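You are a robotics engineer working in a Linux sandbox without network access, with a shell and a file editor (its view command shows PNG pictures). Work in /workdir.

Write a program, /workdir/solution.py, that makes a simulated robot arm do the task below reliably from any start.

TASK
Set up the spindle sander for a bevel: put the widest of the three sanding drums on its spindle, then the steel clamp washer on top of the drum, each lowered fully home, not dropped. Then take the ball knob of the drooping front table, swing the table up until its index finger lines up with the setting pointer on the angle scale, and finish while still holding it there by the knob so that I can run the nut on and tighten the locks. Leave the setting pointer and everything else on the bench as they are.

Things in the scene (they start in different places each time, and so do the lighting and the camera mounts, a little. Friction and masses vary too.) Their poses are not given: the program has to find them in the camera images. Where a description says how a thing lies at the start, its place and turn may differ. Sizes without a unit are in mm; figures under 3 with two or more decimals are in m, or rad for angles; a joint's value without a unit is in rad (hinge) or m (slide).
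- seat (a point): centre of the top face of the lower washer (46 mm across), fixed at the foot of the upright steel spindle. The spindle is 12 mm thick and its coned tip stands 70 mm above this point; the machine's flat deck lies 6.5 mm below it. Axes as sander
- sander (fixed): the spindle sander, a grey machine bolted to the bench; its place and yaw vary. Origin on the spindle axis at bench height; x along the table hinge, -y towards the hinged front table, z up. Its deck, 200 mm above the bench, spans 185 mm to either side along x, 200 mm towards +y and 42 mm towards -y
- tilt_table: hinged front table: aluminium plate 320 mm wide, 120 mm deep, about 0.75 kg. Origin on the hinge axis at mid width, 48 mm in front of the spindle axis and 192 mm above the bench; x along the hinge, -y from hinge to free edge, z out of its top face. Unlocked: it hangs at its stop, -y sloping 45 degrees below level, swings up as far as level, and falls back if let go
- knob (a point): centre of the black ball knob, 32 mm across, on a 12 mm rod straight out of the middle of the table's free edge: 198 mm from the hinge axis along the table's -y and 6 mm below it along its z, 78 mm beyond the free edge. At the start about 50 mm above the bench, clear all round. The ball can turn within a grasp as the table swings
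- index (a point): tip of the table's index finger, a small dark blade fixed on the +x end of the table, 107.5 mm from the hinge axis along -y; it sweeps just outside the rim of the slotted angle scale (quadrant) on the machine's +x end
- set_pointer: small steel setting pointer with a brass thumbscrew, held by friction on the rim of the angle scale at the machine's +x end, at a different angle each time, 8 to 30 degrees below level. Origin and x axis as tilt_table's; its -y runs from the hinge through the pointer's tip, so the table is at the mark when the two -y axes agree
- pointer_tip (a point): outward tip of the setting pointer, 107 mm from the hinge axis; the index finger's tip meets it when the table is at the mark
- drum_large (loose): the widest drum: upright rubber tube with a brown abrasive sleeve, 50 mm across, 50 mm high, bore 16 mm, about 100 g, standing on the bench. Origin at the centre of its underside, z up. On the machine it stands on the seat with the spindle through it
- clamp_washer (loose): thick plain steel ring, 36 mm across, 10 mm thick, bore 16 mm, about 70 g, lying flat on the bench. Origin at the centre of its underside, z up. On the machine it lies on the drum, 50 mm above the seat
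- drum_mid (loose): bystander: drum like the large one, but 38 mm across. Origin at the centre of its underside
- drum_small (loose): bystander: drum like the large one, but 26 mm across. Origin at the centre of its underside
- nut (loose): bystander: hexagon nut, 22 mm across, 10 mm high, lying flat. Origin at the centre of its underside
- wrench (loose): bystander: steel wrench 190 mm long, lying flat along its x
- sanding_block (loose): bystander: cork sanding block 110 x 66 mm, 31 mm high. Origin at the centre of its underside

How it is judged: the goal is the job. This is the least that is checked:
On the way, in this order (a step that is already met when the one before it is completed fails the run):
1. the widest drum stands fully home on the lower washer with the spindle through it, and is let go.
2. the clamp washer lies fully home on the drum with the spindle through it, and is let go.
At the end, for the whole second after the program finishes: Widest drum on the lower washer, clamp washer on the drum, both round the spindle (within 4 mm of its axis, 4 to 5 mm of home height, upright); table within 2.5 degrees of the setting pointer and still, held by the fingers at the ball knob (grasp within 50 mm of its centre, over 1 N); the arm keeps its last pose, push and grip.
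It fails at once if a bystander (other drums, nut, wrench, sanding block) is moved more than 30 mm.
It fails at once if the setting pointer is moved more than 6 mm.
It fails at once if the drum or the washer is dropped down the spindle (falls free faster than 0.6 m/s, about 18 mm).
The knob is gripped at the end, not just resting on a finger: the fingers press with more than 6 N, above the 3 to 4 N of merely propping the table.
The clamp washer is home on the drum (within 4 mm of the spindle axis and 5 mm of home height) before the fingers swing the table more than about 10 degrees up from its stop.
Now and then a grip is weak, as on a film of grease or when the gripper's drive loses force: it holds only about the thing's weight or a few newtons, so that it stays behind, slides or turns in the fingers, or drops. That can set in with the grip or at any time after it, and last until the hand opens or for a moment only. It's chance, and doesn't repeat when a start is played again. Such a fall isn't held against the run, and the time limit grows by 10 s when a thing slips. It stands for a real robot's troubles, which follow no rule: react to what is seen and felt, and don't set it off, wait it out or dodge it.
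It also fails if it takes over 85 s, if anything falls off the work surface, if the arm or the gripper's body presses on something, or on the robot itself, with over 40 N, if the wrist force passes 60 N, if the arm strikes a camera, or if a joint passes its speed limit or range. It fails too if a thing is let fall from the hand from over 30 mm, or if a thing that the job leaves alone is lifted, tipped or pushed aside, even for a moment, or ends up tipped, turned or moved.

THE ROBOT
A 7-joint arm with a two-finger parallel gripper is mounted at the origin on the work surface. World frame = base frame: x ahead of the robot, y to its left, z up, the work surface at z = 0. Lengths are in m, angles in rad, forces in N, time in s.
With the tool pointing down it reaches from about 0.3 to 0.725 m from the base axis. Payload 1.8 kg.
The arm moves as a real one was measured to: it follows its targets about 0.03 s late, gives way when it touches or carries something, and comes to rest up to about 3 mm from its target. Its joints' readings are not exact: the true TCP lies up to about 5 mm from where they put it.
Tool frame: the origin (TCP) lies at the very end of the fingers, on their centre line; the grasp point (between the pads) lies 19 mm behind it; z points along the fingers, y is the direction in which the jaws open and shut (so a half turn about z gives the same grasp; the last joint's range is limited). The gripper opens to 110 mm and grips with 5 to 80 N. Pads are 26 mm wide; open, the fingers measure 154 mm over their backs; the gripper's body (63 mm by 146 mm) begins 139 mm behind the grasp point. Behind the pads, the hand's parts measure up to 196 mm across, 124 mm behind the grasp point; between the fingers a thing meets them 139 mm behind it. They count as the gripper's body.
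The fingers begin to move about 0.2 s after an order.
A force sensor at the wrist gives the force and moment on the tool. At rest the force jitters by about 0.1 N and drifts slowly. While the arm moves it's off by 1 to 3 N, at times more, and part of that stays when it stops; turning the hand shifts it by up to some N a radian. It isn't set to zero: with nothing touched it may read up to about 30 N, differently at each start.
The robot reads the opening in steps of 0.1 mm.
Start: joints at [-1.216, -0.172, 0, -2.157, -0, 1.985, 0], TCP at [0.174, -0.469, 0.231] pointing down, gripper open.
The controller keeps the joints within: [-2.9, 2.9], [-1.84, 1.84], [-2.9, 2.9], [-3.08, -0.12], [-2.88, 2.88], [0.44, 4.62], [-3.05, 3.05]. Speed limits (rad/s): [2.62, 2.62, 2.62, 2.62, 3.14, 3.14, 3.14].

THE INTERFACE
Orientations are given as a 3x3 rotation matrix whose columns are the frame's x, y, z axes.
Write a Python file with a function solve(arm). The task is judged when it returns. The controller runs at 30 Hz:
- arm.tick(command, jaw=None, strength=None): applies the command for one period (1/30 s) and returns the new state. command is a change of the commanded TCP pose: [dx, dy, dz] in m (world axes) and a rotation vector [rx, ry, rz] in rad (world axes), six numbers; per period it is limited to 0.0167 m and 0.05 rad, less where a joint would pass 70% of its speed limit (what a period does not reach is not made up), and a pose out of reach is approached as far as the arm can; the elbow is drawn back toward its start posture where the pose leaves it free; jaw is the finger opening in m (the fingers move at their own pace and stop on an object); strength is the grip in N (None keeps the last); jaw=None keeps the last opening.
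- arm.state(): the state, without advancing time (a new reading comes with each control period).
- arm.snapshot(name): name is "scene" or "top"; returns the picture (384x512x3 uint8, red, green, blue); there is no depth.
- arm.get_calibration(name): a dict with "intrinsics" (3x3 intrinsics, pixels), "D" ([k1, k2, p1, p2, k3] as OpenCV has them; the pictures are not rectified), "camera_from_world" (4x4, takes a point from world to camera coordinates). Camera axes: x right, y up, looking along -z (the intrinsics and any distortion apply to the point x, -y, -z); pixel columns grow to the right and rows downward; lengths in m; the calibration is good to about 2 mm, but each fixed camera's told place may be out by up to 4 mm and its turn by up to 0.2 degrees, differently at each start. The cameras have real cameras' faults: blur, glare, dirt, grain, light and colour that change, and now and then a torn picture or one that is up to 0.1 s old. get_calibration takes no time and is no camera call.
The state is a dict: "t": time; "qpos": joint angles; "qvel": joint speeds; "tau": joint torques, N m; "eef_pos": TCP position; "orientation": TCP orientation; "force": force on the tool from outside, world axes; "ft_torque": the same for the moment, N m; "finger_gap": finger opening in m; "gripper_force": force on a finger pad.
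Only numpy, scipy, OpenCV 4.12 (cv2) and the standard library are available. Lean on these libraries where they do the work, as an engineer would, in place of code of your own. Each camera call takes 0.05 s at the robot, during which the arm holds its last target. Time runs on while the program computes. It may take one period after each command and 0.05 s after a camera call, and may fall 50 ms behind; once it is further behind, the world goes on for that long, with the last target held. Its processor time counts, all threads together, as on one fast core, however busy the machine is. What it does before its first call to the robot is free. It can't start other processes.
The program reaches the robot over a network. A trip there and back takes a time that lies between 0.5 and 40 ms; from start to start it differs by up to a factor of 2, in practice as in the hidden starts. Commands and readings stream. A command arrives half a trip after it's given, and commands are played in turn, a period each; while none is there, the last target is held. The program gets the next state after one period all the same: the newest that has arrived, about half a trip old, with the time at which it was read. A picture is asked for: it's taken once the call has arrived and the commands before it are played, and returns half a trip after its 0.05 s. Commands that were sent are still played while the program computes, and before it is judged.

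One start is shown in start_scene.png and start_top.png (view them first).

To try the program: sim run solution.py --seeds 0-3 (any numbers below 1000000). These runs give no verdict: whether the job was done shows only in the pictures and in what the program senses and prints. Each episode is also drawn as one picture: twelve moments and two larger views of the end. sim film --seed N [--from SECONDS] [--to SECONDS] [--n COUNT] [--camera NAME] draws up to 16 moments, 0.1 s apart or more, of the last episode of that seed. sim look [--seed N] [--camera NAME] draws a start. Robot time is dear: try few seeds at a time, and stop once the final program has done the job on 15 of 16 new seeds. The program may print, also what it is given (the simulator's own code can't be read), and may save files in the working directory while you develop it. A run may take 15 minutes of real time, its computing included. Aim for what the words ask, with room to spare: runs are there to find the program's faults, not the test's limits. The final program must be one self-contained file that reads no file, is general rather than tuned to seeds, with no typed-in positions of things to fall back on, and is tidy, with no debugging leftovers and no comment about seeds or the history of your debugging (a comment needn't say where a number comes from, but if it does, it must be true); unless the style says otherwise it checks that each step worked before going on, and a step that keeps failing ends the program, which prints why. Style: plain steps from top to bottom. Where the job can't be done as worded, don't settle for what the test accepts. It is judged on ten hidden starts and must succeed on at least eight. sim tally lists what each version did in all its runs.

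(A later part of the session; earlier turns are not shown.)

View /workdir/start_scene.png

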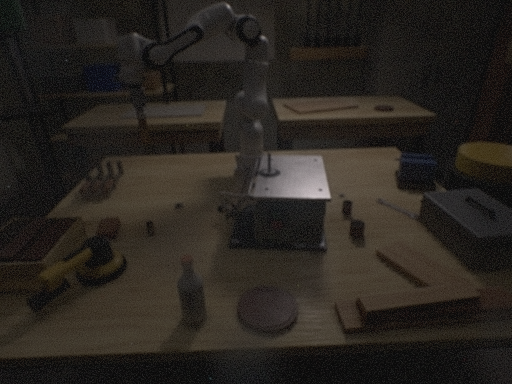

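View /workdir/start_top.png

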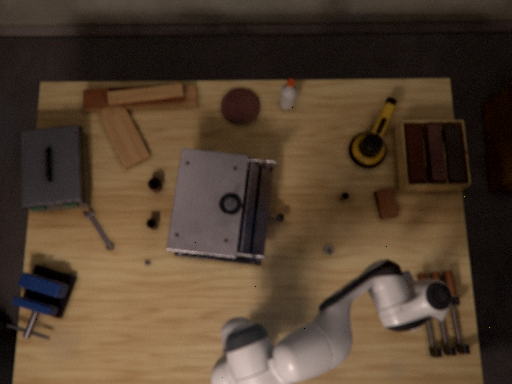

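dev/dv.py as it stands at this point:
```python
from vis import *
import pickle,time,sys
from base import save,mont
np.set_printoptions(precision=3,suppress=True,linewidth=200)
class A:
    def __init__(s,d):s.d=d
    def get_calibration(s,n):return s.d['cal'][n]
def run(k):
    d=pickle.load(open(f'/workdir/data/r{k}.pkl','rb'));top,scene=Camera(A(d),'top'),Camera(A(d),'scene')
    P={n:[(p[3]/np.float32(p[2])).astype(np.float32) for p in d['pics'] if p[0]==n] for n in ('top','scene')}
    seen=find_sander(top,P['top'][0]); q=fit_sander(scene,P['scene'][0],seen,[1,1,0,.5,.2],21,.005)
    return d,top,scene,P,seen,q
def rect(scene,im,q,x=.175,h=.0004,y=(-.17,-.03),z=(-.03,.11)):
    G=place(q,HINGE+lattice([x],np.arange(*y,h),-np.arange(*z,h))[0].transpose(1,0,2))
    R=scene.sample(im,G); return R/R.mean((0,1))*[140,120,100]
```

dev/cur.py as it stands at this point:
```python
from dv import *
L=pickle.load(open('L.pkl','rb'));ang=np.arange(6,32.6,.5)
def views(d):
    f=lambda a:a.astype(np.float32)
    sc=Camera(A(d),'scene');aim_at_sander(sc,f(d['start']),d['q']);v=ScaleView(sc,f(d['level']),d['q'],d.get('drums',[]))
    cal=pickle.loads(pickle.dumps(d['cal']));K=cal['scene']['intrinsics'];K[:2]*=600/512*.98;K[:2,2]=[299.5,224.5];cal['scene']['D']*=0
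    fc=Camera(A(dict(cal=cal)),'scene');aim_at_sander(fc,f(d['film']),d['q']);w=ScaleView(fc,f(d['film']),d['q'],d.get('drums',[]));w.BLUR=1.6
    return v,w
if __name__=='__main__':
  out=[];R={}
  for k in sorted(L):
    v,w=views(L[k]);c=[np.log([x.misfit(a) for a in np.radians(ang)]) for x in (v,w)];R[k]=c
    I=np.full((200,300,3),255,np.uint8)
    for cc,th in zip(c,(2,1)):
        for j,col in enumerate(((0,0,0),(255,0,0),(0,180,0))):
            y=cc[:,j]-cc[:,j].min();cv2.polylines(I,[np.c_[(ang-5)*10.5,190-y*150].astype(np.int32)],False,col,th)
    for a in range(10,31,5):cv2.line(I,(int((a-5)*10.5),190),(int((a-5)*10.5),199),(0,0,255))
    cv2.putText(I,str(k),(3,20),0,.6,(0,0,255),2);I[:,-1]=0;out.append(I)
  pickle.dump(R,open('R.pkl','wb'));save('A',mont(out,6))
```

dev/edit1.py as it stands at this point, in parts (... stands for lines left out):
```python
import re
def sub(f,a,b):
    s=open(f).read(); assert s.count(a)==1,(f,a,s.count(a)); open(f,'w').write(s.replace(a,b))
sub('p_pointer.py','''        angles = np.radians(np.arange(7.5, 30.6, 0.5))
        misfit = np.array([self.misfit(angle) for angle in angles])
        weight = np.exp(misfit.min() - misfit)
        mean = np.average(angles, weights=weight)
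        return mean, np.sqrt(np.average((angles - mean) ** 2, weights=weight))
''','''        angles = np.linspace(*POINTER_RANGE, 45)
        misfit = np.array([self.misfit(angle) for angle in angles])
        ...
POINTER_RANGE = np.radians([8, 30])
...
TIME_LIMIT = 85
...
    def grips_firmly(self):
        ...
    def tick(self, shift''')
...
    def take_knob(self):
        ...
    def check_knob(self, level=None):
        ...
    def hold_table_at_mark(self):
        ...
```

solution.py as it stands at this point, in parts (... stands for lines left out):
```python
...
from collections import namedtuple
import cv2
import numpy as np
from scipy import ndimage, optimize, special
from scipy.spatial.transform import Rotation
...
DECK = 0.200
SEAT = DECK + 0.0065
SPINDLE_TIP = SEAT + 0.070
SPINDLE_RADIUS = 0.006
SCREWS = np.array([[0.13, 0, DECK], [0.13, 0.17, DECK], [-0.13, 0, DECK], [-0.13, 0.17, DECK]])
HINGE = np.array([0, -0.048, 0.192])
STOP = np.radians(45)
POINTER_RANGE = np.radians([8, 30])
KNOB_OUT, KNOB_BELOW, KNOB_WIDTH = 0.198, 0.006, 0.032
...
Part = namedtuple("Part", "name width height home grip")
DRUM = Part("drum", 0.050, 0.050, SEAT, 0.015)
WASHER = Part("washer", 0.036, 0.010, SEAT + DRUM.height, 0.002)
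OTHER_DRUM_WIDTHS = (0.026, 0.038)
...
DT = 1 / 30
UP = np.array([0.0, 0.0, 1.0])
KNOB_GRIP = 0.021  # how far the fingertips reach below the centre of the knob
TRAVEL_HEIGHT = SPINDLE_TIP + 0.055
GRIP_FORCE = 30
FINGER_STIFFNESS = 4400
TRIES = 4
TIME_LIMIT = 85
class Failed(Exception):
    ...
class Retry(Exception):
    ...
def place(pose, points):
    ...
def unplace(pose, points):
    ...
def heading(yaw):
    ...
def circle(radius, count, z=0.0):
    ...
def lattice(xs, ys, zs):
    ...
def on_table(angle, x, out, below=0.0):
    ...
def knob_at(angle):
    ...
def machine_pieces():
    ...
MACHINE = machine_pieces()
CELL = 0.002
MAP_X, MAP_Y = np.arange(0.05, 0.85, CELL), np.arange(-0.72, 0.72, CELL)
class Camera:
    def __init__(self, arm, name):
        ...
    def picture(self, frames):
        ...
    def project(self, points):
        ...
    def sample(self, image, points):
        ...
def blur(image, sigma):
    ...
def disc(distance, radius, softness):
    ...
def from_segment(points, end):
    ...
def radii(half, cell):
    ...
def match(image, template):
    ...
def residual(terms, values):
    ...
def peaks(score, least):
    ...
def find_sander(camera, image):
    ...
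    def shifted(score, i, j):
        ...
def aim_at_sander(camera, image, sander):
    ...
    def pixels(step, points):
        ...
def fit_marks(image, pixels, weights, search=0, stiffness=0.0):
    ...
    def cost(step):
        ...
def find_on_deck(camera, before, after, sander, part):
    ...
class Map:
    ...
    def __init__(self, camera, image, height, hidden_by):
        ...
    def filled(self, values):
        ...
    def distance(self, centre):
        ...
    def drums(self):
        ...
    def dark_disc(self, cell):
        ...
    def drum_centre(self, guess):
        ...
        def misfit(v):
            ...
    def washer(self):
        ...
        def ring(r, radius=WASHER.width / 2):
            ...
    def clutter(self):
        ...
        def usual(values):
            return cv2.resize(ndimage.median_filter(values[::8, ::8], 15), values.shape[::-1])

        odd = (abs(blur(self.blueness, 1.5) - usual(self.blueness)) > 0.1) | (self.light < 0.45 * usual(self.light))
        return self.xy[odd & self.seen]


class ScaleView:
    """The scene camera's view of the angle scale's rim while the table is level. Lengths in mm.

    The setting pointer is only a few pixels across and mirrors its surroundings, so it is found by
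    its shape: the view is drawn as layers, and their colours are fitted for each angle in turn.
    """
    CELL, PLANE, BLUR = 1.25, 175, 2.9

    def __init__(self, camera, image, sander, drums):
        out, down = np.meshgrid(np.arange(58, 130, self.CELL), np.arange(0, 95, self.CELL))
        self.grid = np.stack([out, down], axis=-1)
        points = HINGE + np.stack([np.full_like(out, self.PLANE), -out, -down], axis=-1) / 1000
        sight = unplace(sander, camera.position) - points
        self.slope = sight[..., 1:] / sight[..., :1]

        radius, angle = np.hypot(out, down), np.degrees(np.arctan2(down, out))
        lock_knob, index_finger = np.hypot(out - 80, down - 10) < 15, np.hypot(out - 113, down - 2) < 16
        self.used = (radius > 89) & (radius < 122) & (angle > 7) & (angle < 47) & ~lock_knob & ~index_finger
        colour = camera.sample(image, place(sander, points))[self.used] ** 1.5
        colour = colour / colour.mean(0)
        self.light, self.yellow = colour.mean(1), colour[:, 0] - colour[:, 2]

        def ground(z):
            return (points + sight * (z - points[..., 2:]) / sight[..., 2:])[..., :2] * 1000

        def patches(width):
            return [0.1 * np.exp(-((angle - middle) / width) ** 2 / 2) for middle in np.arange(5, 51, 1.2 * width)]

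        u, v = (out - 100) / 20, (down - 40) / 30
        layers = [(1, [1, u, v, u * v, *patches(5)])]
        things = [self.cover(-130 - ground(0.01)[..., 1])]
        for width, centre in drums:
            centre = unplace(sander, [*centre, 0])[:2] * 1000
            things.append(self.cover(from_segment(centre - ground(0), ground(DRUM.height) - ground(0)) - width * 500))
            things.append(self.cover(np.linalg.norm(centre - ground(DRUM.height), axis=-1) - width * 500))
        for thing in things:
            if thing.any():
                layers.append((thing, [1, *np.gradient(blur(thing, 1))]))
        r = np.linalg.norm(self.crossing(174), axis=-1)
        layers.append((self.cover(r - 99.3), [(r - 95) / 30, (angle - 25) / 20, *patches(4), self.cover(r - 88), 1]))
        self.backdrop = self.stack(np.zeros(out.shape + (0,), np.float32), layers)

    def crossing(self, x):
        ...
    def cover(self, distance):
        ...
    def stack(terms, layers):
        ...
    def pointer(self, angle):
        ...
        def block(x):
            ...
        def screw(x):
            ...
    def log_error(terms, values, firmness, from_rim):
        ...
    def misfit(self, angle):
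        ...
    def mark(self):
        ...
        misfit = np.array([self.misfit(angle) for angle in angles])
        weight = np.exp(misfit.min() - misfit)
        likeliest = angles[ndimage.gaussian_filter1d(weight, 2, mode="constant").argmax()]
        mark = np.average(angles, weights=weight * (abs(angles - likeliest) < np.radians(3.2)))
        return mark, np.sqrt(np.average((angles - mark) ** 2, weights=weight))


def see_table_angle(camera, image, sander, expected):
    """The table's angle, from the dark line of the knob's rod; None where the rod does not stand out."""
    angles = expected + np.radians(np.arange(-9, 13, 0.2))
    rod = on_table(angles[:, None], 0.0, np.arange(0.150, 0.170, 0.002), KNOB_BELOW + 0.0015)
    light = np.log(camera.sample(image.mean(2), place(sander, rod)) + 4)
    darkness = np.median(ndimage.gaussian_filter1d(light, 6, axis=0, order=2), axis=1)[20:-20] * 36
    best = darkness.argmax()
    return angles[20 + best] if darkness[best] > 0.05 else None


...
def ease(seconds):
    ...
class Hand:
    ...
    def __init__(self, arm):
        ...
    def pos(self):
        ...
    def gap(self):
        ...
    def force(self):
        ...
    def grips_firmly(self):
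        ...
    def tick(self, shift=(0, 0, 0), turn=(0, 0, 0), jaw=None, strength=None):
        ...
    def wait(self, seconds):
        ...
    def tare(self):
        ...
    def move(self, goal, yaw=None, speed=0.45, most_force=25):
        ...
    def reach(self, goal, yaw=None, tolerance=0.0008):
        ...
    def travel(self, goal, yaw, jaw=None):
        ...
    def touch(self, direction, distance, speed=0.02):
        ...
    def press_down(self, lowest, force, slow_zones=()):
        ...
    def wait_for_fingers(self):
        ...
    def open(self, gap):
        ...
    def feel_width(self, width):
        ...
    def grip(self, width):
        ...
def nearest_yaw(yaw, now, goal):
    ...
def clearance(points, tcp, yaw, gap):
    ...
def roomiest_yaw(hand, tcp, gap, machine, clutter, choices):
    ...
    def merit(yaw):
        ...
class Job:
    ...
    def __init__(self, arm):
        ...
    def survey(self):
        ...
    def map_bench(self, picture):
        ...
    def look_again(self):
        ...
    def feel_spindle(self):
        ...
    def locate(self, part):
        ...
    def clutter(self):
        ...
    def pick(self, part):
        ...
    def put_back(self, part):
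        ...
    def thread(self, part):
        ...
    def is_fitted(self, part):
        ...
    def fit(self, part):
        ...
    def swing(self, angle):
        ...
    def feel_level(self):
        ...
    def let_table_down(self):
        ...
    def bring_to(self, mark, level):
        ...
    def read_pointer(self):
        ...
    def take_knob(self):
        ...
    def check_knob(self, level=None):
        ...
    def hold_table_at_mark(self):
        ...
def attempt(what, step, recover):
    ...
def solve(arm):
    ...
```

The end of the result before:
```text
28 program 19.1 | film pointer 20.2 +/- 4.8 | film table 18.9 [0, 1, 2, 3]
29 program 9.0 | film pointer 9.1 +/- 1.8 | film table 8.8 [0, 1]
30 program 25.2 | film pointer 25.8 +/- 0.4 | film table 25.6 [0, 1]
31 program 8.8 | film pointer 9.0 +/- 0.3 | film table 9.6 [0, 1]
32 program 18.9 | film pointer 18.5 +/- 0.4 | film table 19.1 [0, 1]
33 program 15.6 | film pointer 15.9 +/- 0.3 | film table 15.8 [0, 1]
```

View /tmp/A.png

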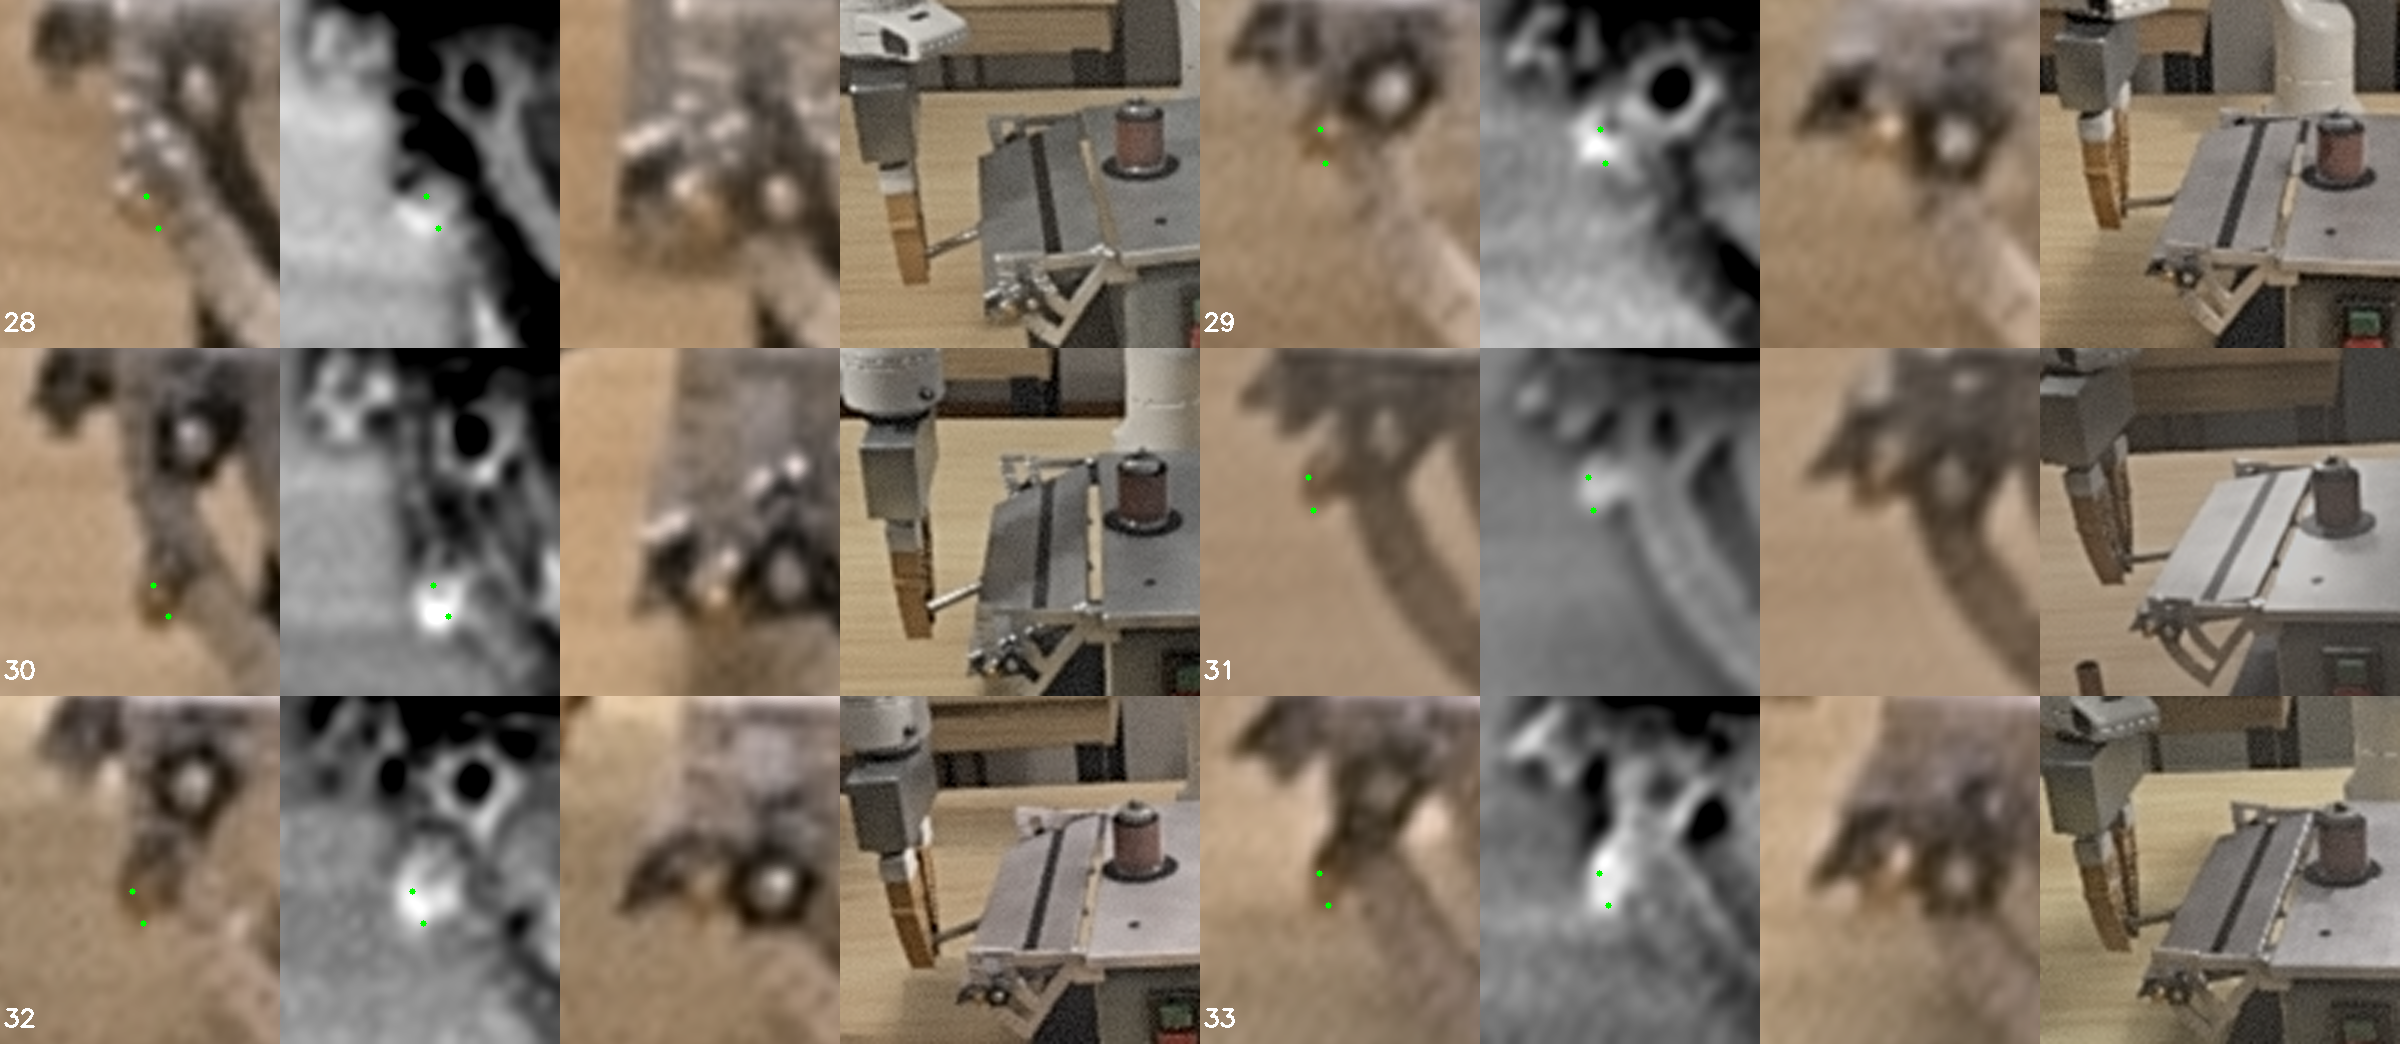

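```bash
cd /workdir; sim run solution.py --seeds 34-38 | tee -a final.log | grep -v -e drawn -e printed; cd dev; OMP_NUM_THREADS=1 python3 check.py 34 35 36 37 38
```

View /tmp/A.png

```text
seed 34: ran (60.63 s, 1.07 s of it while the program computed)
  peaks (forces smoothed over 0.04 s; joint_speed as a share of its limit): {'wrist_N': 7.55, 'joint_speed': 0.62}
    Done: the table is held at the pointer, which was read as 23.7 +/- 0.6 degrees below level.
seed 35: ran (62.36 s, 1.09 s of it while the program computed)
  peaks (forces smoothed over 0.04 s; joint_speed as a share of its limit): {'wrist_N': 7.62, 'joint_speed': 0.5}
    Done: the table is held at the pointer, which was read as 10.6 +/- 1.2 degrees below level.
seed 36: ran (65.33 s, 0.85 s of it while the program computed)
  peaks (forces smoothed over 0.04 s; joint_speed as a share of its limit): {'wrist_N': 8.48, 'joint_speed': 0.44}
    The grip on the washer weakened, so it is set down again.
    Done: the table is held at the pointer, which was read as 18.6 +/- 0.4 degrees below level.
seed 37: ran (56.43 s, 0.83 s of it while the program computed)
  peaks (forces smoothed over 0.04 s; joint_speed as a share of its limit): {'wrist_N': 6.61, 'joint_speed': 0.85}
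    Done: the table is held at the pointer, which was read as 15.1 +/- 0.7 degrees below level.
seed 38: ran (65.27 s, 1.34 s of it while the program computed)
  peaks (forces smoothed over 0.04 s; joint_speed as a share of its limit): {'wrist_N': 8.35, 'joint_speed': 0.62}
    The grip did not tighten.
    Done: the table is held at the pointer, which was read as 9.9 +/- 5.9 degrees below level.
5 run
34 program 23.7 | film pointer 24.7 +/- 1.2 | film table 24.1 [0, 1]
35 program 10.6 | film pointer 11.9 +/- 1.6 | film table 11.0 [0, 1, 2, 3]
36 program 18.6 | film pointer 18.7 +/- 0.5 | film table 19.2 [2, 3]
37 program 15.1 | film pointer 17.1 +/- 0.9 | film table 15.3 [0, 1]
38 program 9.9 | film pointer 9.6 +/- 3.0 | film table 9.7 [0, 1, 2, 3]
```

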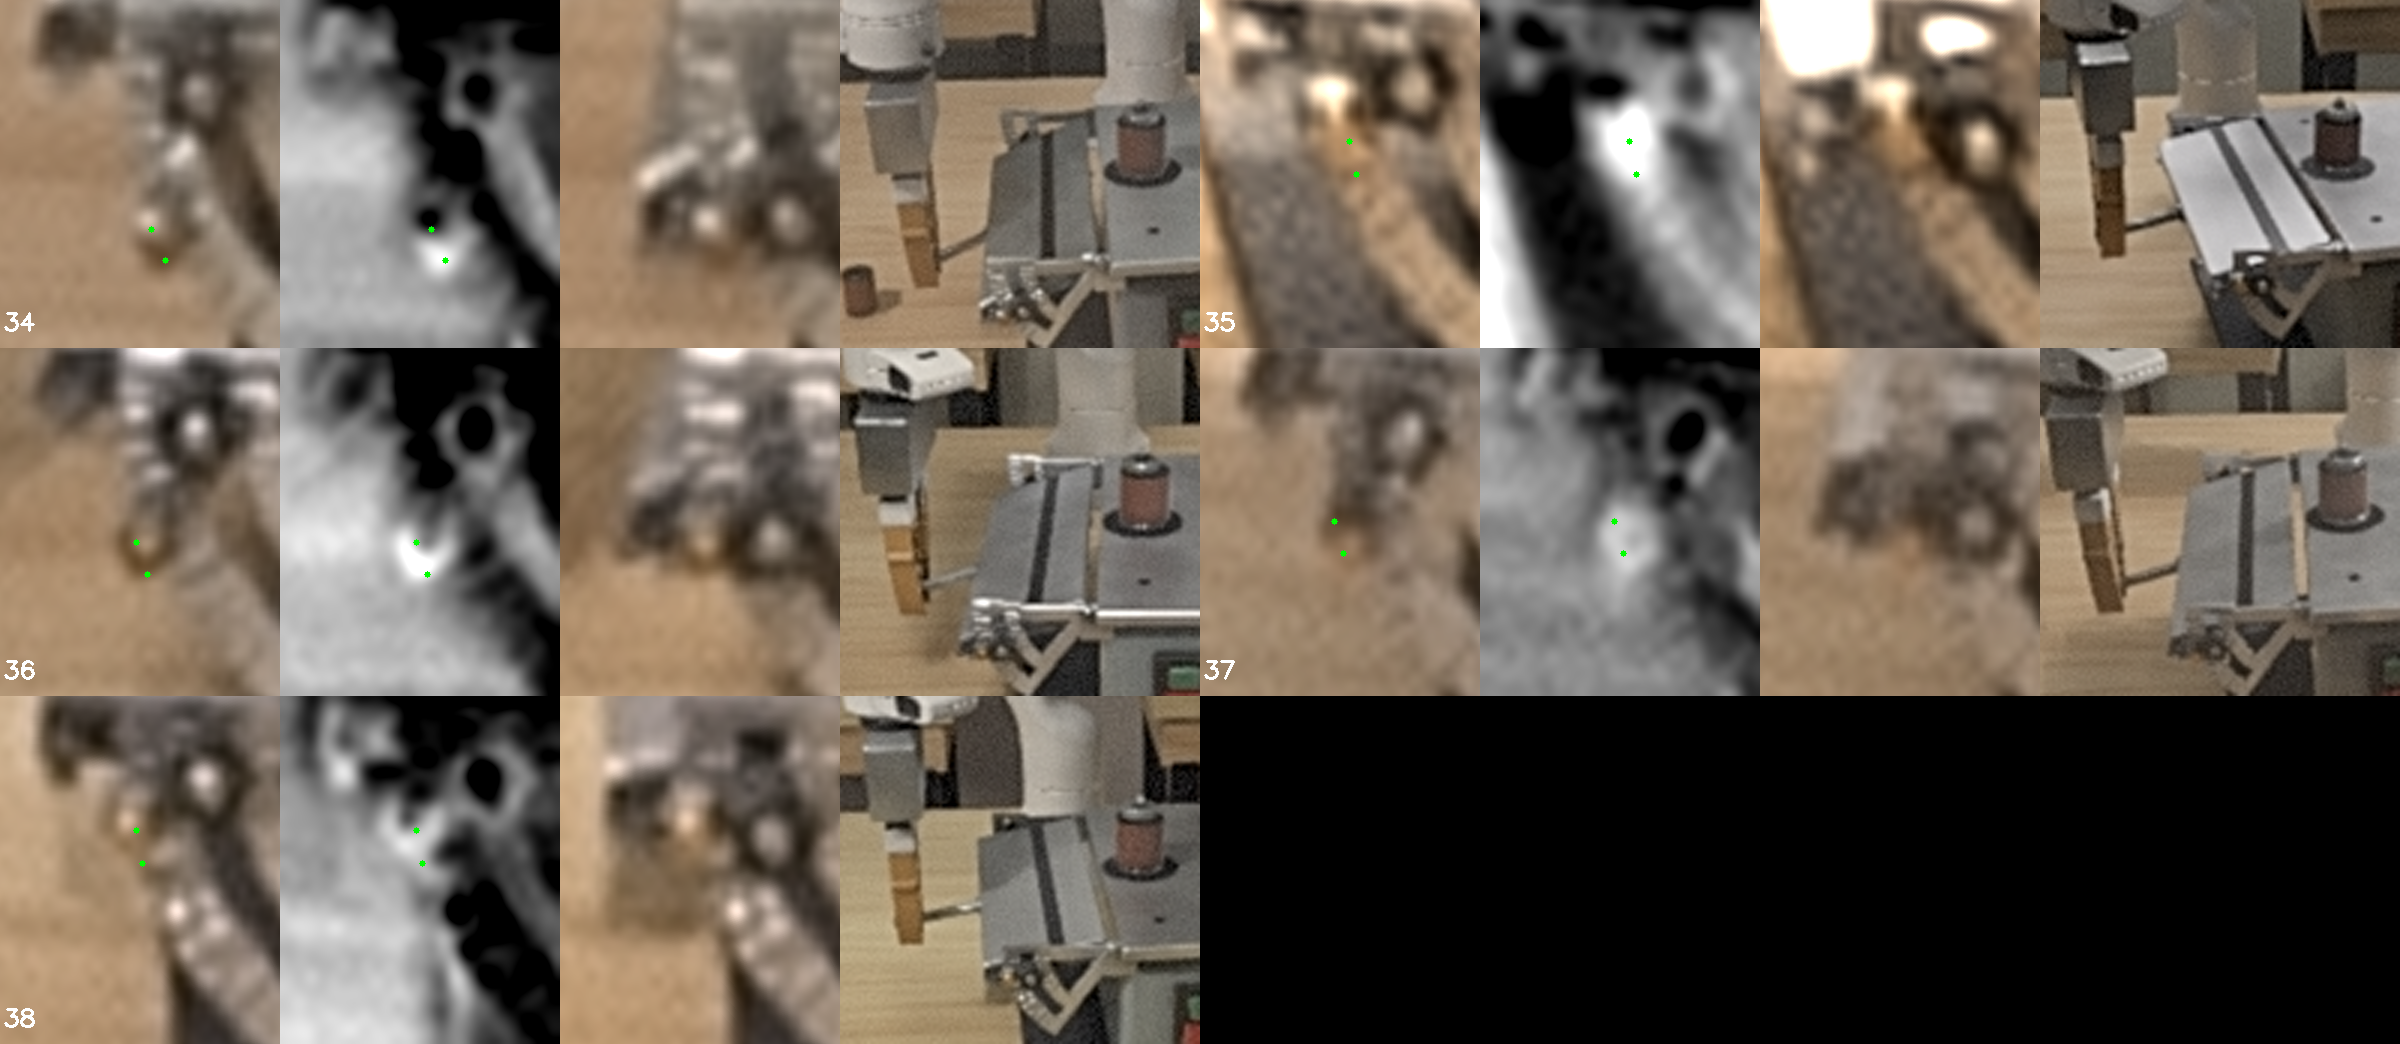

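```bash
cd /workdir/dev; cat > sp.py <<'E'
import pickle,sys,numpy as np
np.set_printoptions(precision=2,suppress=True,linewidth=200)
lim=np.array([2.62]*4+[3.14]*3)
for k in sys.argv[1:]:
    L=pickle.load(open(f'/workdir/data/r{k}.pkl','rb'))['log'];v=np.array([abs(x[3]['qvel'])/lim for x in L]);i,j=np.unravel_index(v.argmax(),v.shape)
    print(k,v.max(0),'t %.1f'%L[i][3]['t'],L[i][3]['eef_pos'],L[i][0]*30,L[i][3]['qpos'])
E
python3 sp.py 3 7 12 17 20 21 22 23 24 25 26 27
cat > t35.py <<'E'
from dv import *
out=[]
for k,m in ((35,10.6),(38,9.9),(34,23.7),(37,15.1)):
    d=pickle.load(open(f'../data/chk{k}.pkl','rb'));F=np.float32(d['F']).reshape(5,2,450,600,3).mean(1)
    top=Camera(A(d),'top');q=find_sander(top,d['top'])
    cal=d['cal'];K=cal['scene']['intrinsics'];K[:2]*=600/512*.98;K[:2,2]=[299.5,224.5];cal['scene']['D']*=0
    fc=Camera(A(d),'scene');aim_at_sander(fc,F[-1],q);h=.00018;print(k,q)
    lv=F[:4].mean(0) if k in(35,38) else F[:2].mean(0)
    e=unplace(q,fc.position)-[.175,-.14,.16]
    for j in range(3):
        a=rect(fc,lv if j<2 else F[-1],q,h=h,y=(-.135,-.055),z=(-.015,.07)).clip(0,255)
        def px(x,o,dn):return (np.c_[(.135-(o+(x-.175)*e[1]/e[0]))/h,(dn+(x-.175)*e[2]/e[0]+.015)/h]).astype(np.int32)
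        if j:
            th=np.radians(m);t=np.linspace(0,6.3,30)
            for x in(.182,.1915):cv2.polylines(a,[px(x,.0972*np.cos(th)+.0046*np.cos(t),.0972*np.sin(th)+.0046*np.sin(t))],True,(0,255,0))
            t=np.linspace(0,.9,30);cv2.polylines(a,[px(.174,.0993*np.cos(t),.0993*np.sin(t))],False,(0,255,255))
        out.append(a)
save('A',mont(out,6))
E
python3 t35.py
```

View /tmp/A.png

```text
3 [0.22 0.31 0.18 0.44 0.1  0.36 0.62] t 11.5 [ 0.45 -0.19  0.33] [-0.12 -0.32  0.    0.    0.    1.35] [-0.24 -0.24 -0.14 -1.97 -0.03  1.73 -1.13]
7 [0.19 0.28 0.19 0.36 0.09 0.36 0.43] t 8.0 [0.51 0.03 0.25] [-0.   0.  -0.   0.   0.   1.4] [-0.09 -0.16  0.14 -2.11  0.02  1.94  0.47]
12 [0.19 0.39 0.2  0.62 0.12 0.38 0.44] t 32.3 [0.54 0.46 0.3 ] [ 0.    0.   -0.31  0.    0.    0.  ] [ 0.6   0.59  0.19 -0.95 -0.11  1.52 -1.41]
17 [0.19 0.37 0.19 0.5  0.08 0.36 0.44] t 37.0 [0.6  0.21 0.33] [-0.13 -0.35 -0.    0.    0.    0.  ] [ 0.35  0.27 -0.01 -1.34 -0.    1.61  1.53]
20 [0.22 0.3  0.19 0.43 0.09 0.35 0.55] t 41.3 [ 0.5  -0.07  0.33] [ 0.01 -0.36  0.    0.    0.    1.05] [ 0.   -0.19 -0.13 -1.92 -0.03  1.73 -1.41]
21 [0.25 0.45 0.22 0.59 0.11 0.38 0.61] t 10.8 [ 0.53 -0.22  0.33] [ 0.15 -0.36  0.    0.    0.    1.37] [-0.28  0.02 -0.11 -1.68 -0.01  1.71 -1.19]
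22 [0.19 0.26 0.18 0.39 0.09 0.35 0.54] t 41.1 [ 0.57 -0.11  0.33] [ 0.01 -0.2   0.    0.    0.    1.37] [-0.15  0.07 -0.04 -1.61 -0.    1.69 -1.15]
23 [0.21 0.43 0.31 0.66 0.16 0.39 0.6 ] t 12.9 [ 0.6  -0.38  0.3 ] [ 0.    0.   -0.31  0.    0.    0.  ] [-0.46  0.61 -0.17 -0.92  0.1   1.51 -0.25]
24 [0.23 0.23 0.19 0.39 0.07 0.34 0.44] t 11.2 [ 0.51 -0.06  0.25] [-0.    0.   -0.   -0.   -0.   -1.39] [-0.16 -0.14  0.04 -2.08  0.01  1.94  0.35]
25 [0.24 0.38 0.27 0.54 0.13 0.37 0.69] t 27.7 [0.51 0.23 0.33] [ 0.07  0.41  0.   -0.   -0.   -1.4 ] [ 0.17 -0.03  0.25 -1.74  0.01  1.72  0.48]
26 [0.18 0.35 0.18 0.39 0.08 0.35 0.42] t 7.9 [ 0.46 -0.08  0.25] [-0.  -0.  -0.   0.   0.   1.4] [-0.24 -0.29  0.07 -2.23  0.02  1.95  0.25]
27 [0.17 0.25 0.19 0.36 0.08 0.35 0.43] t 8.2 [ 0.53 -0.01  0.25] [0.  0.  0.  0.  0.  1.4] [-0.16 -0.11  0.14 -2.04  0.02  1.94  0.41]
35 [0.492 0.118 0.18 ]
38 [0.472 0.07  0.053]
34 [ 0.52  -0.015  0.062]
37 [ 0.562 -0.046  0.082]
```

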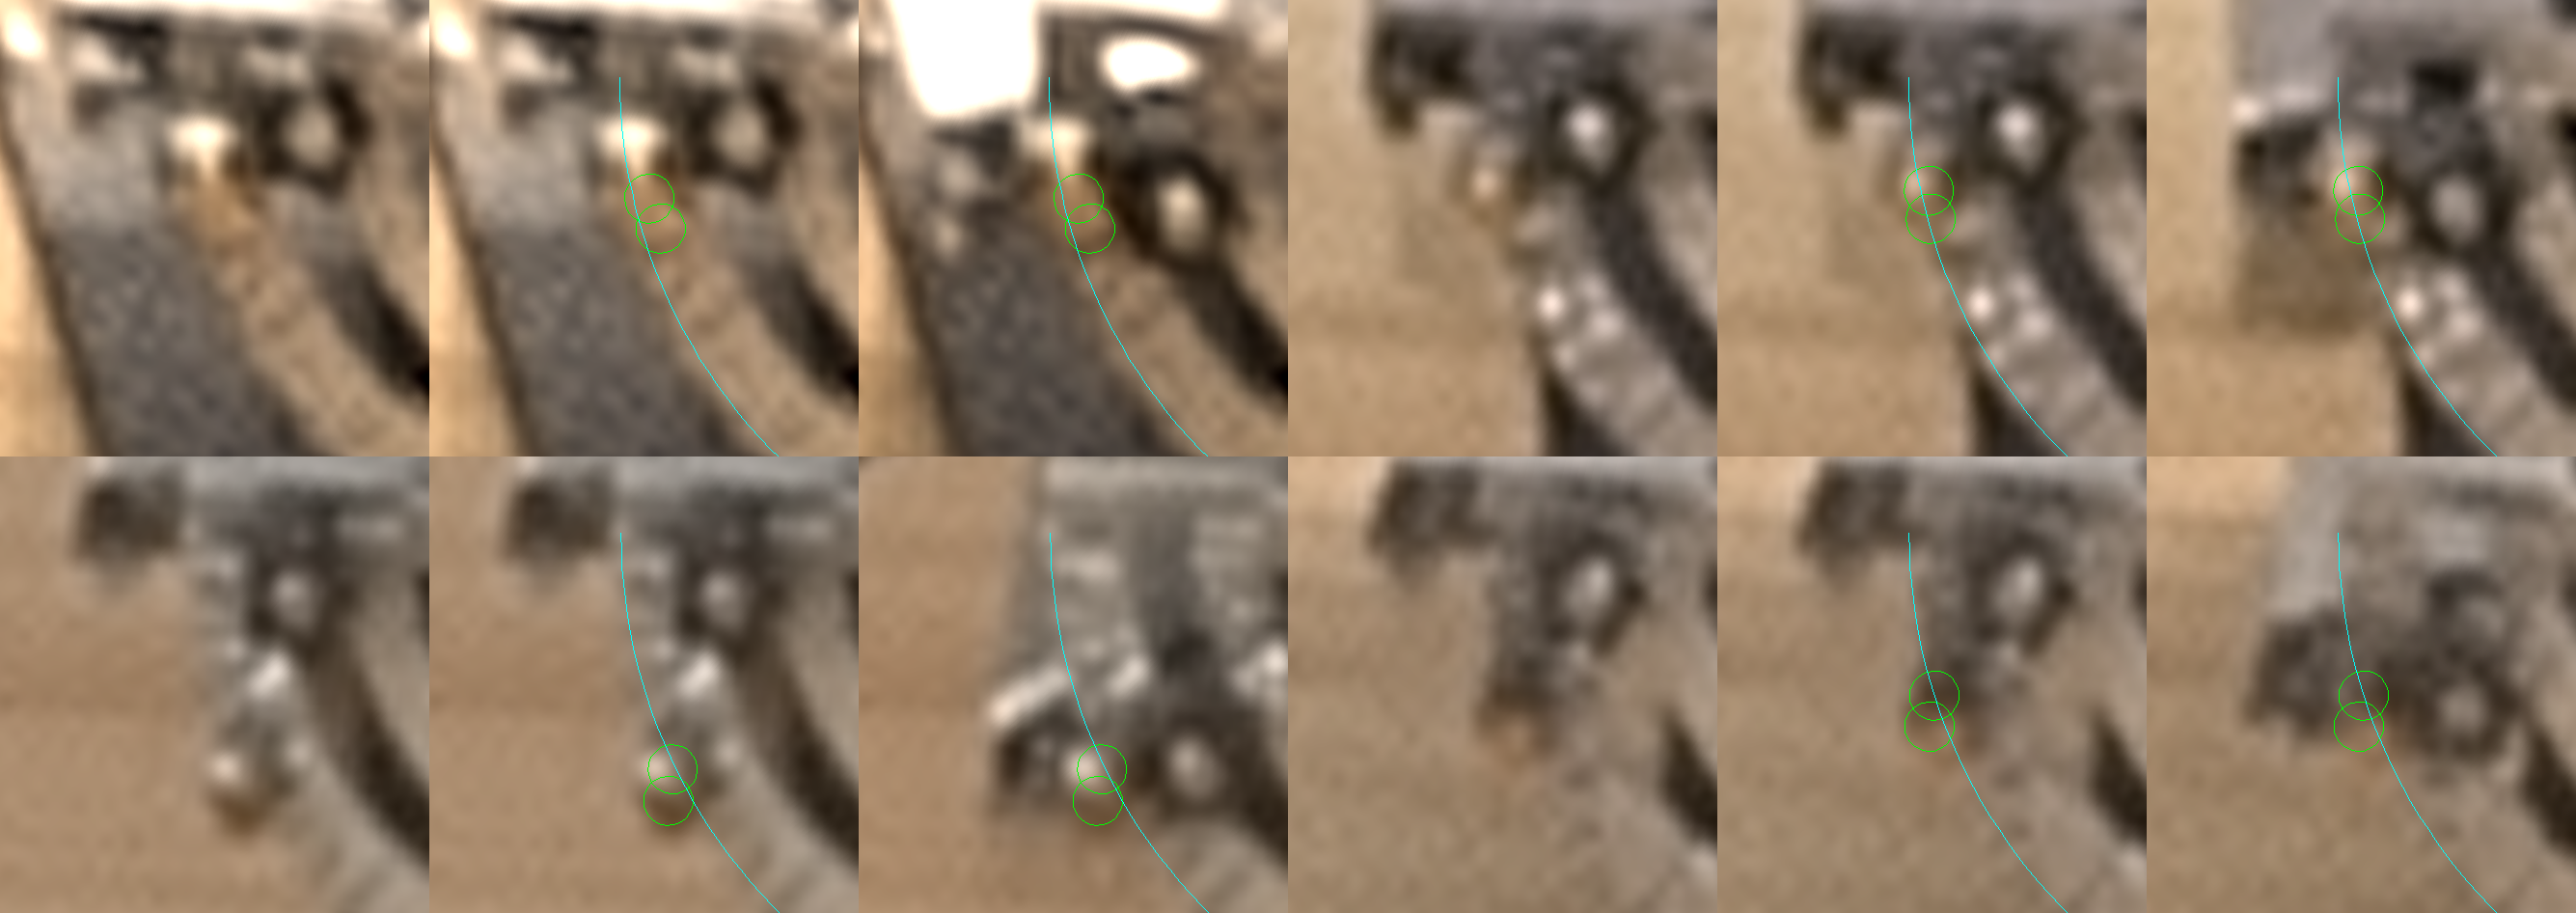

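```bash
cd /workdir/dev; cat > t36.py <<'E'
from dv import *
import glob
def parts(top,im):
    q=find_sander(top,im);arm=lattice([-0.1,0.6],[-0.12,0.12],[0.2,0.7]).reshape(-1,3)
    hb=[place(q,p) for p in MACHINE]+[place([0,0,-1.216],arm)]
    dr=Map(top,im,DRUM.height,hb).drums();w=Map(top,im,WASHER.height,hb).washer()
    return q,dr[0][1],w
for k in range(28,39):
    d=pickle.load(open(f'../data/chk{k}.pkl','rb'));q,a,w=parts(Camera(A(d),'top'),d['top']);print(k,q,a,w,np.linalg.norm([a,w],axis=1))
for k in (3,7,12,17,20,21,22,23,24,25,26,27):
    d=pickle.load(open(f'../data/r{k}.pkl','rb'));p=d['pics'][0];q,a,w=parts(Camera(A(d),'top'),(p[3]/np.float32(p[2])).astype(np.float32));print(k,np.linalg.norm([a,w],axis=1))
E
OMP_NUM_THREADS=1 python3 t36.py; cat t15.py | head -20; python3 - <<'E'
import pickle,numpy as np
np.set_printoptions(precision=2,suppress=True,linewidth=200)
L=pickle.load(open('/workdir/data/r23.pkl','rb'))['log']
for c,j,st,s in L:
    if 12.4<s['t']<13.4:print('%.2f'%s['t'],c[:3]*30,s['eef_pos'],s['qpos'][3].round(2),s['qvel']/2.62)
E
```

```text
28 [ 0.505 -0.081  0.189] [ 0.608 -0.344] [ 0.53  -0.352] [0.698 0.636]
29 [ 0.508  0.016 -0.092] [0.557 0.304] [ 0.474 -0.466] [0.635 0.664]
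30 [ 0.552 -0.036  0.04 ] [ 0.373 -0.397] [0.576 0.335] [0.545 0.666]
31 [ 0.501 -0.128 -0.103] [0.456 0.498] [ 0.5   -0.485] [0.675 0.697]
32 [ 0.526 -0.096 -0.001] [ 0.625 -0.304] [ 0.484 -0.362] [0.695 0.605]
33 [ 0.552 -0.057 -0.099] [0.518 0.381] [ 0.414 -0.299] [0.644 0.51 ]
34 [ 0.52  -0.015  0.062] [0.526 0.428] [0.48  0.336] [0.678 0.585]
35 [0.492 0.118 0.18 ] [ 0.47  -0.345] [0.53  0.414] [0.583 0.673]
36 [ 0.549  0.034 -0.04 ] [0.362 0.32 ] [ 0.396 -0.479] [0.483 0.621]
37 [ 0.562 -0.046  0.082] [ 0.444 -0.357] [0.598 0.402] [0.57  0.721]
38 [0.472 0.07  0.053] [ 0.477 -0.305] [ 0.406 -0.498] [0.566 0.642]
3 [0.501 0.675]
7 [0.51  0.597]
12 [0.617 0.71 ]
17 [0.585 0.677]
20 [0.669 0.591]
21 [0.666 0.716]
22 [0.535 0.631]
23 [0.709 0.515]
24 [0.636 0.509]
25 [0.627 0.693]
26 [0.623 0.597]
27 [0.592 0.576]
from dv import *
import vis,os
def hid(seen): return [place(seen, piece) for piece in MACHINE]+[place([0, 0, -1.216], lattice([-0.1, 0.6], [-0.12, 0.12], [0.2, 0.7]).reshape(-1, 3))]
cal=pickle.load(open('../data/s5.pkl','rb'))
for k in range(int(sys.argv[1]),int(sys.argv[2])):
    if k==3: d=pickle.load(open('../data/s3.pkl','rb'));im=np.mean(d['im']['top'],0).astype(np.float32)
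    elif k<20: d=pickle.load(open(f'../data/r{k}.pkl','rb'));p=d['pics'][0];im=(p[3]/np.float32(p[2])).astype(np.float32)
    else: d=cal;im=cv2.imread(f'../data/look/{k}.png')[...,::-1].astype(np.float32)
    top=Camera(A(d),'top');seen=find_sander(top,im);t=time.time()
    m=Map(top,im,0,.05,hid(seen));dr=m.drums();c=[m.fit_drum(*x) for x in dr[:3] if x[0]>.03];vis.DBG.clear();w=Map(top,im,0,.009,hid(seen)).washer()
    print(k,[round(a*1e3) for a,_ in dr[:3]],[round(float(x[0])*1e3,1) for x in c],'W',w is not None,vis.DBG,round(time.time()-t,2))
12.42 [ 0.05 -0.2   0.  ] [ 0.6  -0.36  0.33] -0.97 [-0.16  0.37  0.    0.6   0.07 -0.24  0.05]
12.45 [ 0.04 -0.17  0.  ] [ 0.6  -0.36  0.33] -0.92 [-0.15  0.36  0.01  0.59  0.06 -0.24  0.05]
12.48 [ 0.03 -0.14  0.  ] [ 0.6  -0.37  0.33] -0.87 [-0.14  0.34  0.02  0.58  0.05 -0.24  0.04]
12.52 [ 0.03 -0.11  0.  ] [ 0.6  -0.37  0.33] -0.82 [-0.13  0.32  0.04  0.55  0.04 -0.23  0.04]
12.55 [ 0.02 -0.08  0.  ] [ 0.6  -0.38  0.33] -0.78 [-0.12  0.29  0.05  0.5   0.03 -0.22  0.04]
12.58 [ 0.01 -0.05  0.  ] [ 0.6  -0.38  0.33] -0.74 [-0.1   0.24  0.05  0.42  0.01 -0.19  0.03]
12.62 [ 0.   -0.02  0.  ] [ 0.6  -0.38  0.33] -0.7 [-0.07  0.17  0.05  0.31 -0.   -0.14  0.02]
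12.65 [ 0.    0.   -0.02] [ 0.6  -0.38  0.33] -0.68 [-0.04  0.08  0.04  0.15 -0.   -0.07  0.01]
12.68 [ 0.    0.   -0.07] [ 0.6  -0.38  0.33] -0.68 [-0.   -0.02  0.03 -0.03  0.    0.02  0.01]
12.72 [ 0.    0.   -0.12] [ 0.6  -0.38  0.33] -0.69 [ 0.02 -0.1   0.03 -0.2  -0.02  0.1   0.01]
12.75 [ 0.    0.   -0.16] [ 0.61 -0.38  0.33] -0.71 [ 0.03 -0.18  0.03 -0.37 -0.04  0.2   0.01]
12.78 [ 0.   0.  -0.2] [ 0.61 -0.38  0.32] -0.75 [ 0.05 -0.23  0.02 -0.51 -0.05  0.29  0.  ]
12.82 [ 0.    0.   -0.24] [ 0.6  -0.38  0.32] -0.8 [ 0.05 -0.25  0.02 -0.61 -0.06  0.37  0.  ]
12.85 [ 0.    0.   -0.28] [ 0.6  -0.38  0.31] -0.86 [ 0.05 -0.24  0.02 -0.66 -0.05  0.41  0.  ]
12.88 [ 0.    0.   -0.31] [ 0.6  -0.38  0.3 ] -0.92 [ 0.04 -0.21  0.02 -0.66 -0.05  0.44 -0.  ]
12.92 [ 0.    0.   -0.34] [ 0.6  -0.38  0.29] -0.97 [ 0.03 -0.18  0.03 -0.65 -0.04  0.45 -0.  ]
12.95 [ 0.    0.   -0.37] [ 0.6  -0.38  0.28] -1.03 [ 0.03 -0.13  0.03 -0.61 -0.03  0.46 -0.  ]
12.98 [ 0.    0.   -0.39] [ 0.6  -0.38  0.26] -1.08 [ 0.02 -0.09  0.03 -0.57 -0.03  0.47  0.  ]
13.02 [ 0.    0.   -0.41] [ 0.6  -0.38  0.25] -1.13 [ 0.01 -0.05  0.03 -0.53 -0.02  0.47 -0.  ]
13.05 [ 0.    0.   -0.42] [ 0.6  -0.38  0.23] -1.17 [ 0.01 -0.03  0.03 -0.49 -0.02  0.46 -0.  ]
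13.08 [ 0.    0.   -0.43] [ 0.6  -0.38  0.22] -1.21 [ 0.   -0.01  0.03 -0.46 -0.01  0.45 -0.  ]
13.12 [ 0.    0.   -0.43] [ 0.6  -0.38  0.2 ] -1.25 [ 0.    0.01  0.03 -0.42 -0.01  0.44 -0.  ]
13.15 [ 0.    0.   -0.43] [ 0.6  -0.38  0.19] -1.29 [-0.    0.02  0.03 -0.39 -0.    0.42 -0.01]
13.18 [ 0.    0.   -0.42] [ 0.6  -0.38  0.17] -1.32 [ 0.    0.04  0.03 -0.35 -0.    0.4  -0.01]
13.22 [ 0.    0.   -0.41] [ 0.6  -0.38  0.16] -1.35 [ 0.    0.05  0.02 -0.32  0.    0.37 -0.  ]
13.25 [ 0.    0.   -0.39] [ 0.6  -0.38  0.14] -1.38 [-0.    0.07  0.02 -0.27  0.    0.35 -0.  ]
13.28 [ 0.    0.   -0.37] [ 0.6  -0.38  0.13] -1.4 [-0.    0.09  0.03 -0.23  0.    0.33 -0.  ]
13.32 [ 0.    0.   -0.34] [ 0.6  -0.38  0.12] -1.42 [-0.01  0.1   0.03 -0.19 -0.    0.3  -0.  ]
13.35 [ 0.    0.   -0.31] [ 0.6  -0.38  0.11] -1.43 [-0.02  0.11  0.03 -0.16  0.    0.28 -0.  ]
13.38 [ 0.    0.   -0.28] [ 0.6  -0.38  0.1 ] -1.44 [-0.02  0.11  0.03 -0.13  0.    0.25 -0.  ]
```

```bash
cd /workdir/dev; cp ../solution.py ../dev/solution_v1.py; cat > sv2.py <<'E'
from dv import *
src=open('p_pointer.py').read().split('def see_table_angle')[0]
src=src.replace('class ScaleView','class SV2').replace('sander, drums):','sander, drums, table=0.0):')
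src=src.replace('''        lock_knob, index_finger = np.hypot(out - 80, down - 10) < 15, np.hypot(out - 113, down - 2) < 16
''','''        c, s = np.cos(table), np.sin(table)
        lock_knob = np.hypot(out - 80 * c, down - 80 * s - 10) < 15
        index_finger = np.hypot(out - 113 * c, down - 113 * s - 2) < 16
''').replace('(angle > 7) & (angle < 47)','(angle > (7 if not table else 0)) & (angle < 47)')
src=src.replace('''        for thing in things:''','''        if table:
            for top in (-2, 8):
                normal = np.array([s, -c])
                x = self.PLANE + (self.grid @ normal - top) / (self.slope @ normal)
                along = (self.grid - self.slope * (x - self.PLANE)[..., None]) @ [c, s]
                things.append(self.cover(np.maximum(along - 120, x - 160)))
        for thing in things:''')
exec(src)
L=pickle.load(open('L.pkl','rb'));ang=np.linspace(8,30,45)
def est(m):
    w=np.exp(m.min()-m);l=ang[ndimage.gaussian_filter1d(w,2,mode='constant').argmax()];mu=np.average(ang,weights=w*(abs(ang-l)<3.2));return mu,np.sqrt(np.average((ang-mu)**2,weights=w))
if __name__=='__main__':
  from cur import views
  R={};f=np.float32
  for k in sorted(L):
    d=L[k];sc=Camera(A(d),'scene');aim_at_sander(sc,f(d['start']),d['q'])
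    cur=lambda v:np.array([v.misfit(a) for a in np.radians(ang)])
    a=cur(SV2(sc,f(d['level']),d['q'],[]));b=cur(SV2(sc,f(d['start']),d['q'],[],STOP));w=views(d)[1];w.BLUR=2.2;c=cur(w);R[k]=a,b,c
    print('%3d'%k,'level %.1f %.1f'%est(a),'| start %.1f %.1f'%est(b),'| both %.1f %.1f'%est(a+.5*b),'| film %.1f %.1f'%est(c))
  pickle.dump(R,open('R2.pkl','wb'))
E
OMP_NUM_THREADS=1 python3 sv2.py
```

```text
  0 level 28.0 0.5 | start 19.8 0.6 | both 27.9 0.6 | film 27.6 0.6
  1 level 12.2 0.3 | start 12.3 1.1 | both 12.2 0.3 | film 12.0 0.4
  3 level 18.0 1.1 | start 19.0 1.3 | both 18.2 0.8 | film 19.0 0.8
  4 level 15.7 0.4 | start 16.5 1.9 | both 15.8 0.4 | film 15.9 0.3
  5 level 17.1 0.5 | start 17.6 1.0 | both 17.1 0.4 | film 16.7 0.5
  6 level 21.7 0.6 | start 21.9 2.7 | both 21.7 0.5 | film 21.6 0.4
  7 level 27.4 0.5 | start 27.8 0.7 | both 27.5 0.4 | film 27.9 0.3
  8 level 15.8 0.4 | start 9.3 1.0 | both 15.5 0.4 | film 16.9 0.9
  9 level 28.8 0.7 | start 24.8 3.1 | both 28.8 0.7 | film 28.5 0.5
 10 level 11.5 0.2 | start 10.9 0.6 | both 11.4 0.2 | film 11.5 0.3
 11 level 28.5 0.0 | start 28.5 0.1 | both 28.5 0.0 | film 28.0 0.1
 12 level 12.7 0.3 | start 15.5 3.0 | both 12.8 0.4 | film 13.4 3.5
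 13 level 27.9 0.6 | start 28.1 0.8 | both 28.0 0.5 | film 29.2 0.4
 14 level 19.0 0.3 | start 19.9 1.7 | both 19.0 0.3 | film 19.5 0.5
 15 level 20.0 0.3 | start 20.0 0.9 | both 20.0 0.3 | film 19.6 0.4
 16 level 24.1 0.4 | start 24.0 0.8 | both 24.1 0.3 | film 24.3 0.4
 17 level 26.2 0.9 | start 25.0 1.6 | both 26.1 0.8 | film 26.0 0.8
 18 level 13.1 0.3 | start 12.6 0.9 | both 13.0 0.3 | film 13.3 0.3
 19 level 23.7 0.3 | start 26.4 1.8 | both 23.8 0.3 | film 23.4 0.4
 20 level 9.2 0.4 | start 15.0 4.2 | both 8.9 0.5 | film 10.8 0.8
 21 level 28.6 3.2 | start 29.9 0.2 | both 29.7 0.5 | film 29.8 0.3
 22 level 30.0 0.1 | start 16.3 5.7 | both 30.0 0.1 | film 30.0 0.1
 23 level 29.1 0.5 | start 28.5 1.5 | both 29.1 0.5 | film 29.3 0.6
 24 level 19.9 0.7 | start 21.8 0.7 | both 20.3 0.6 | film 21.6 0.5
 25 level 18.3 0.4 | start 26.8 2.7 | both 18.3 0.4 | film 18.6 0.8
 26 level 21.2 0.5 | start 16.5 1.4 | both 21.1 0.5 | film 19.9 0.4
 27 level 24.7 0.4 | start 24.1 1.2 | both 24.6 0.4 | film 25.5 0.9
```

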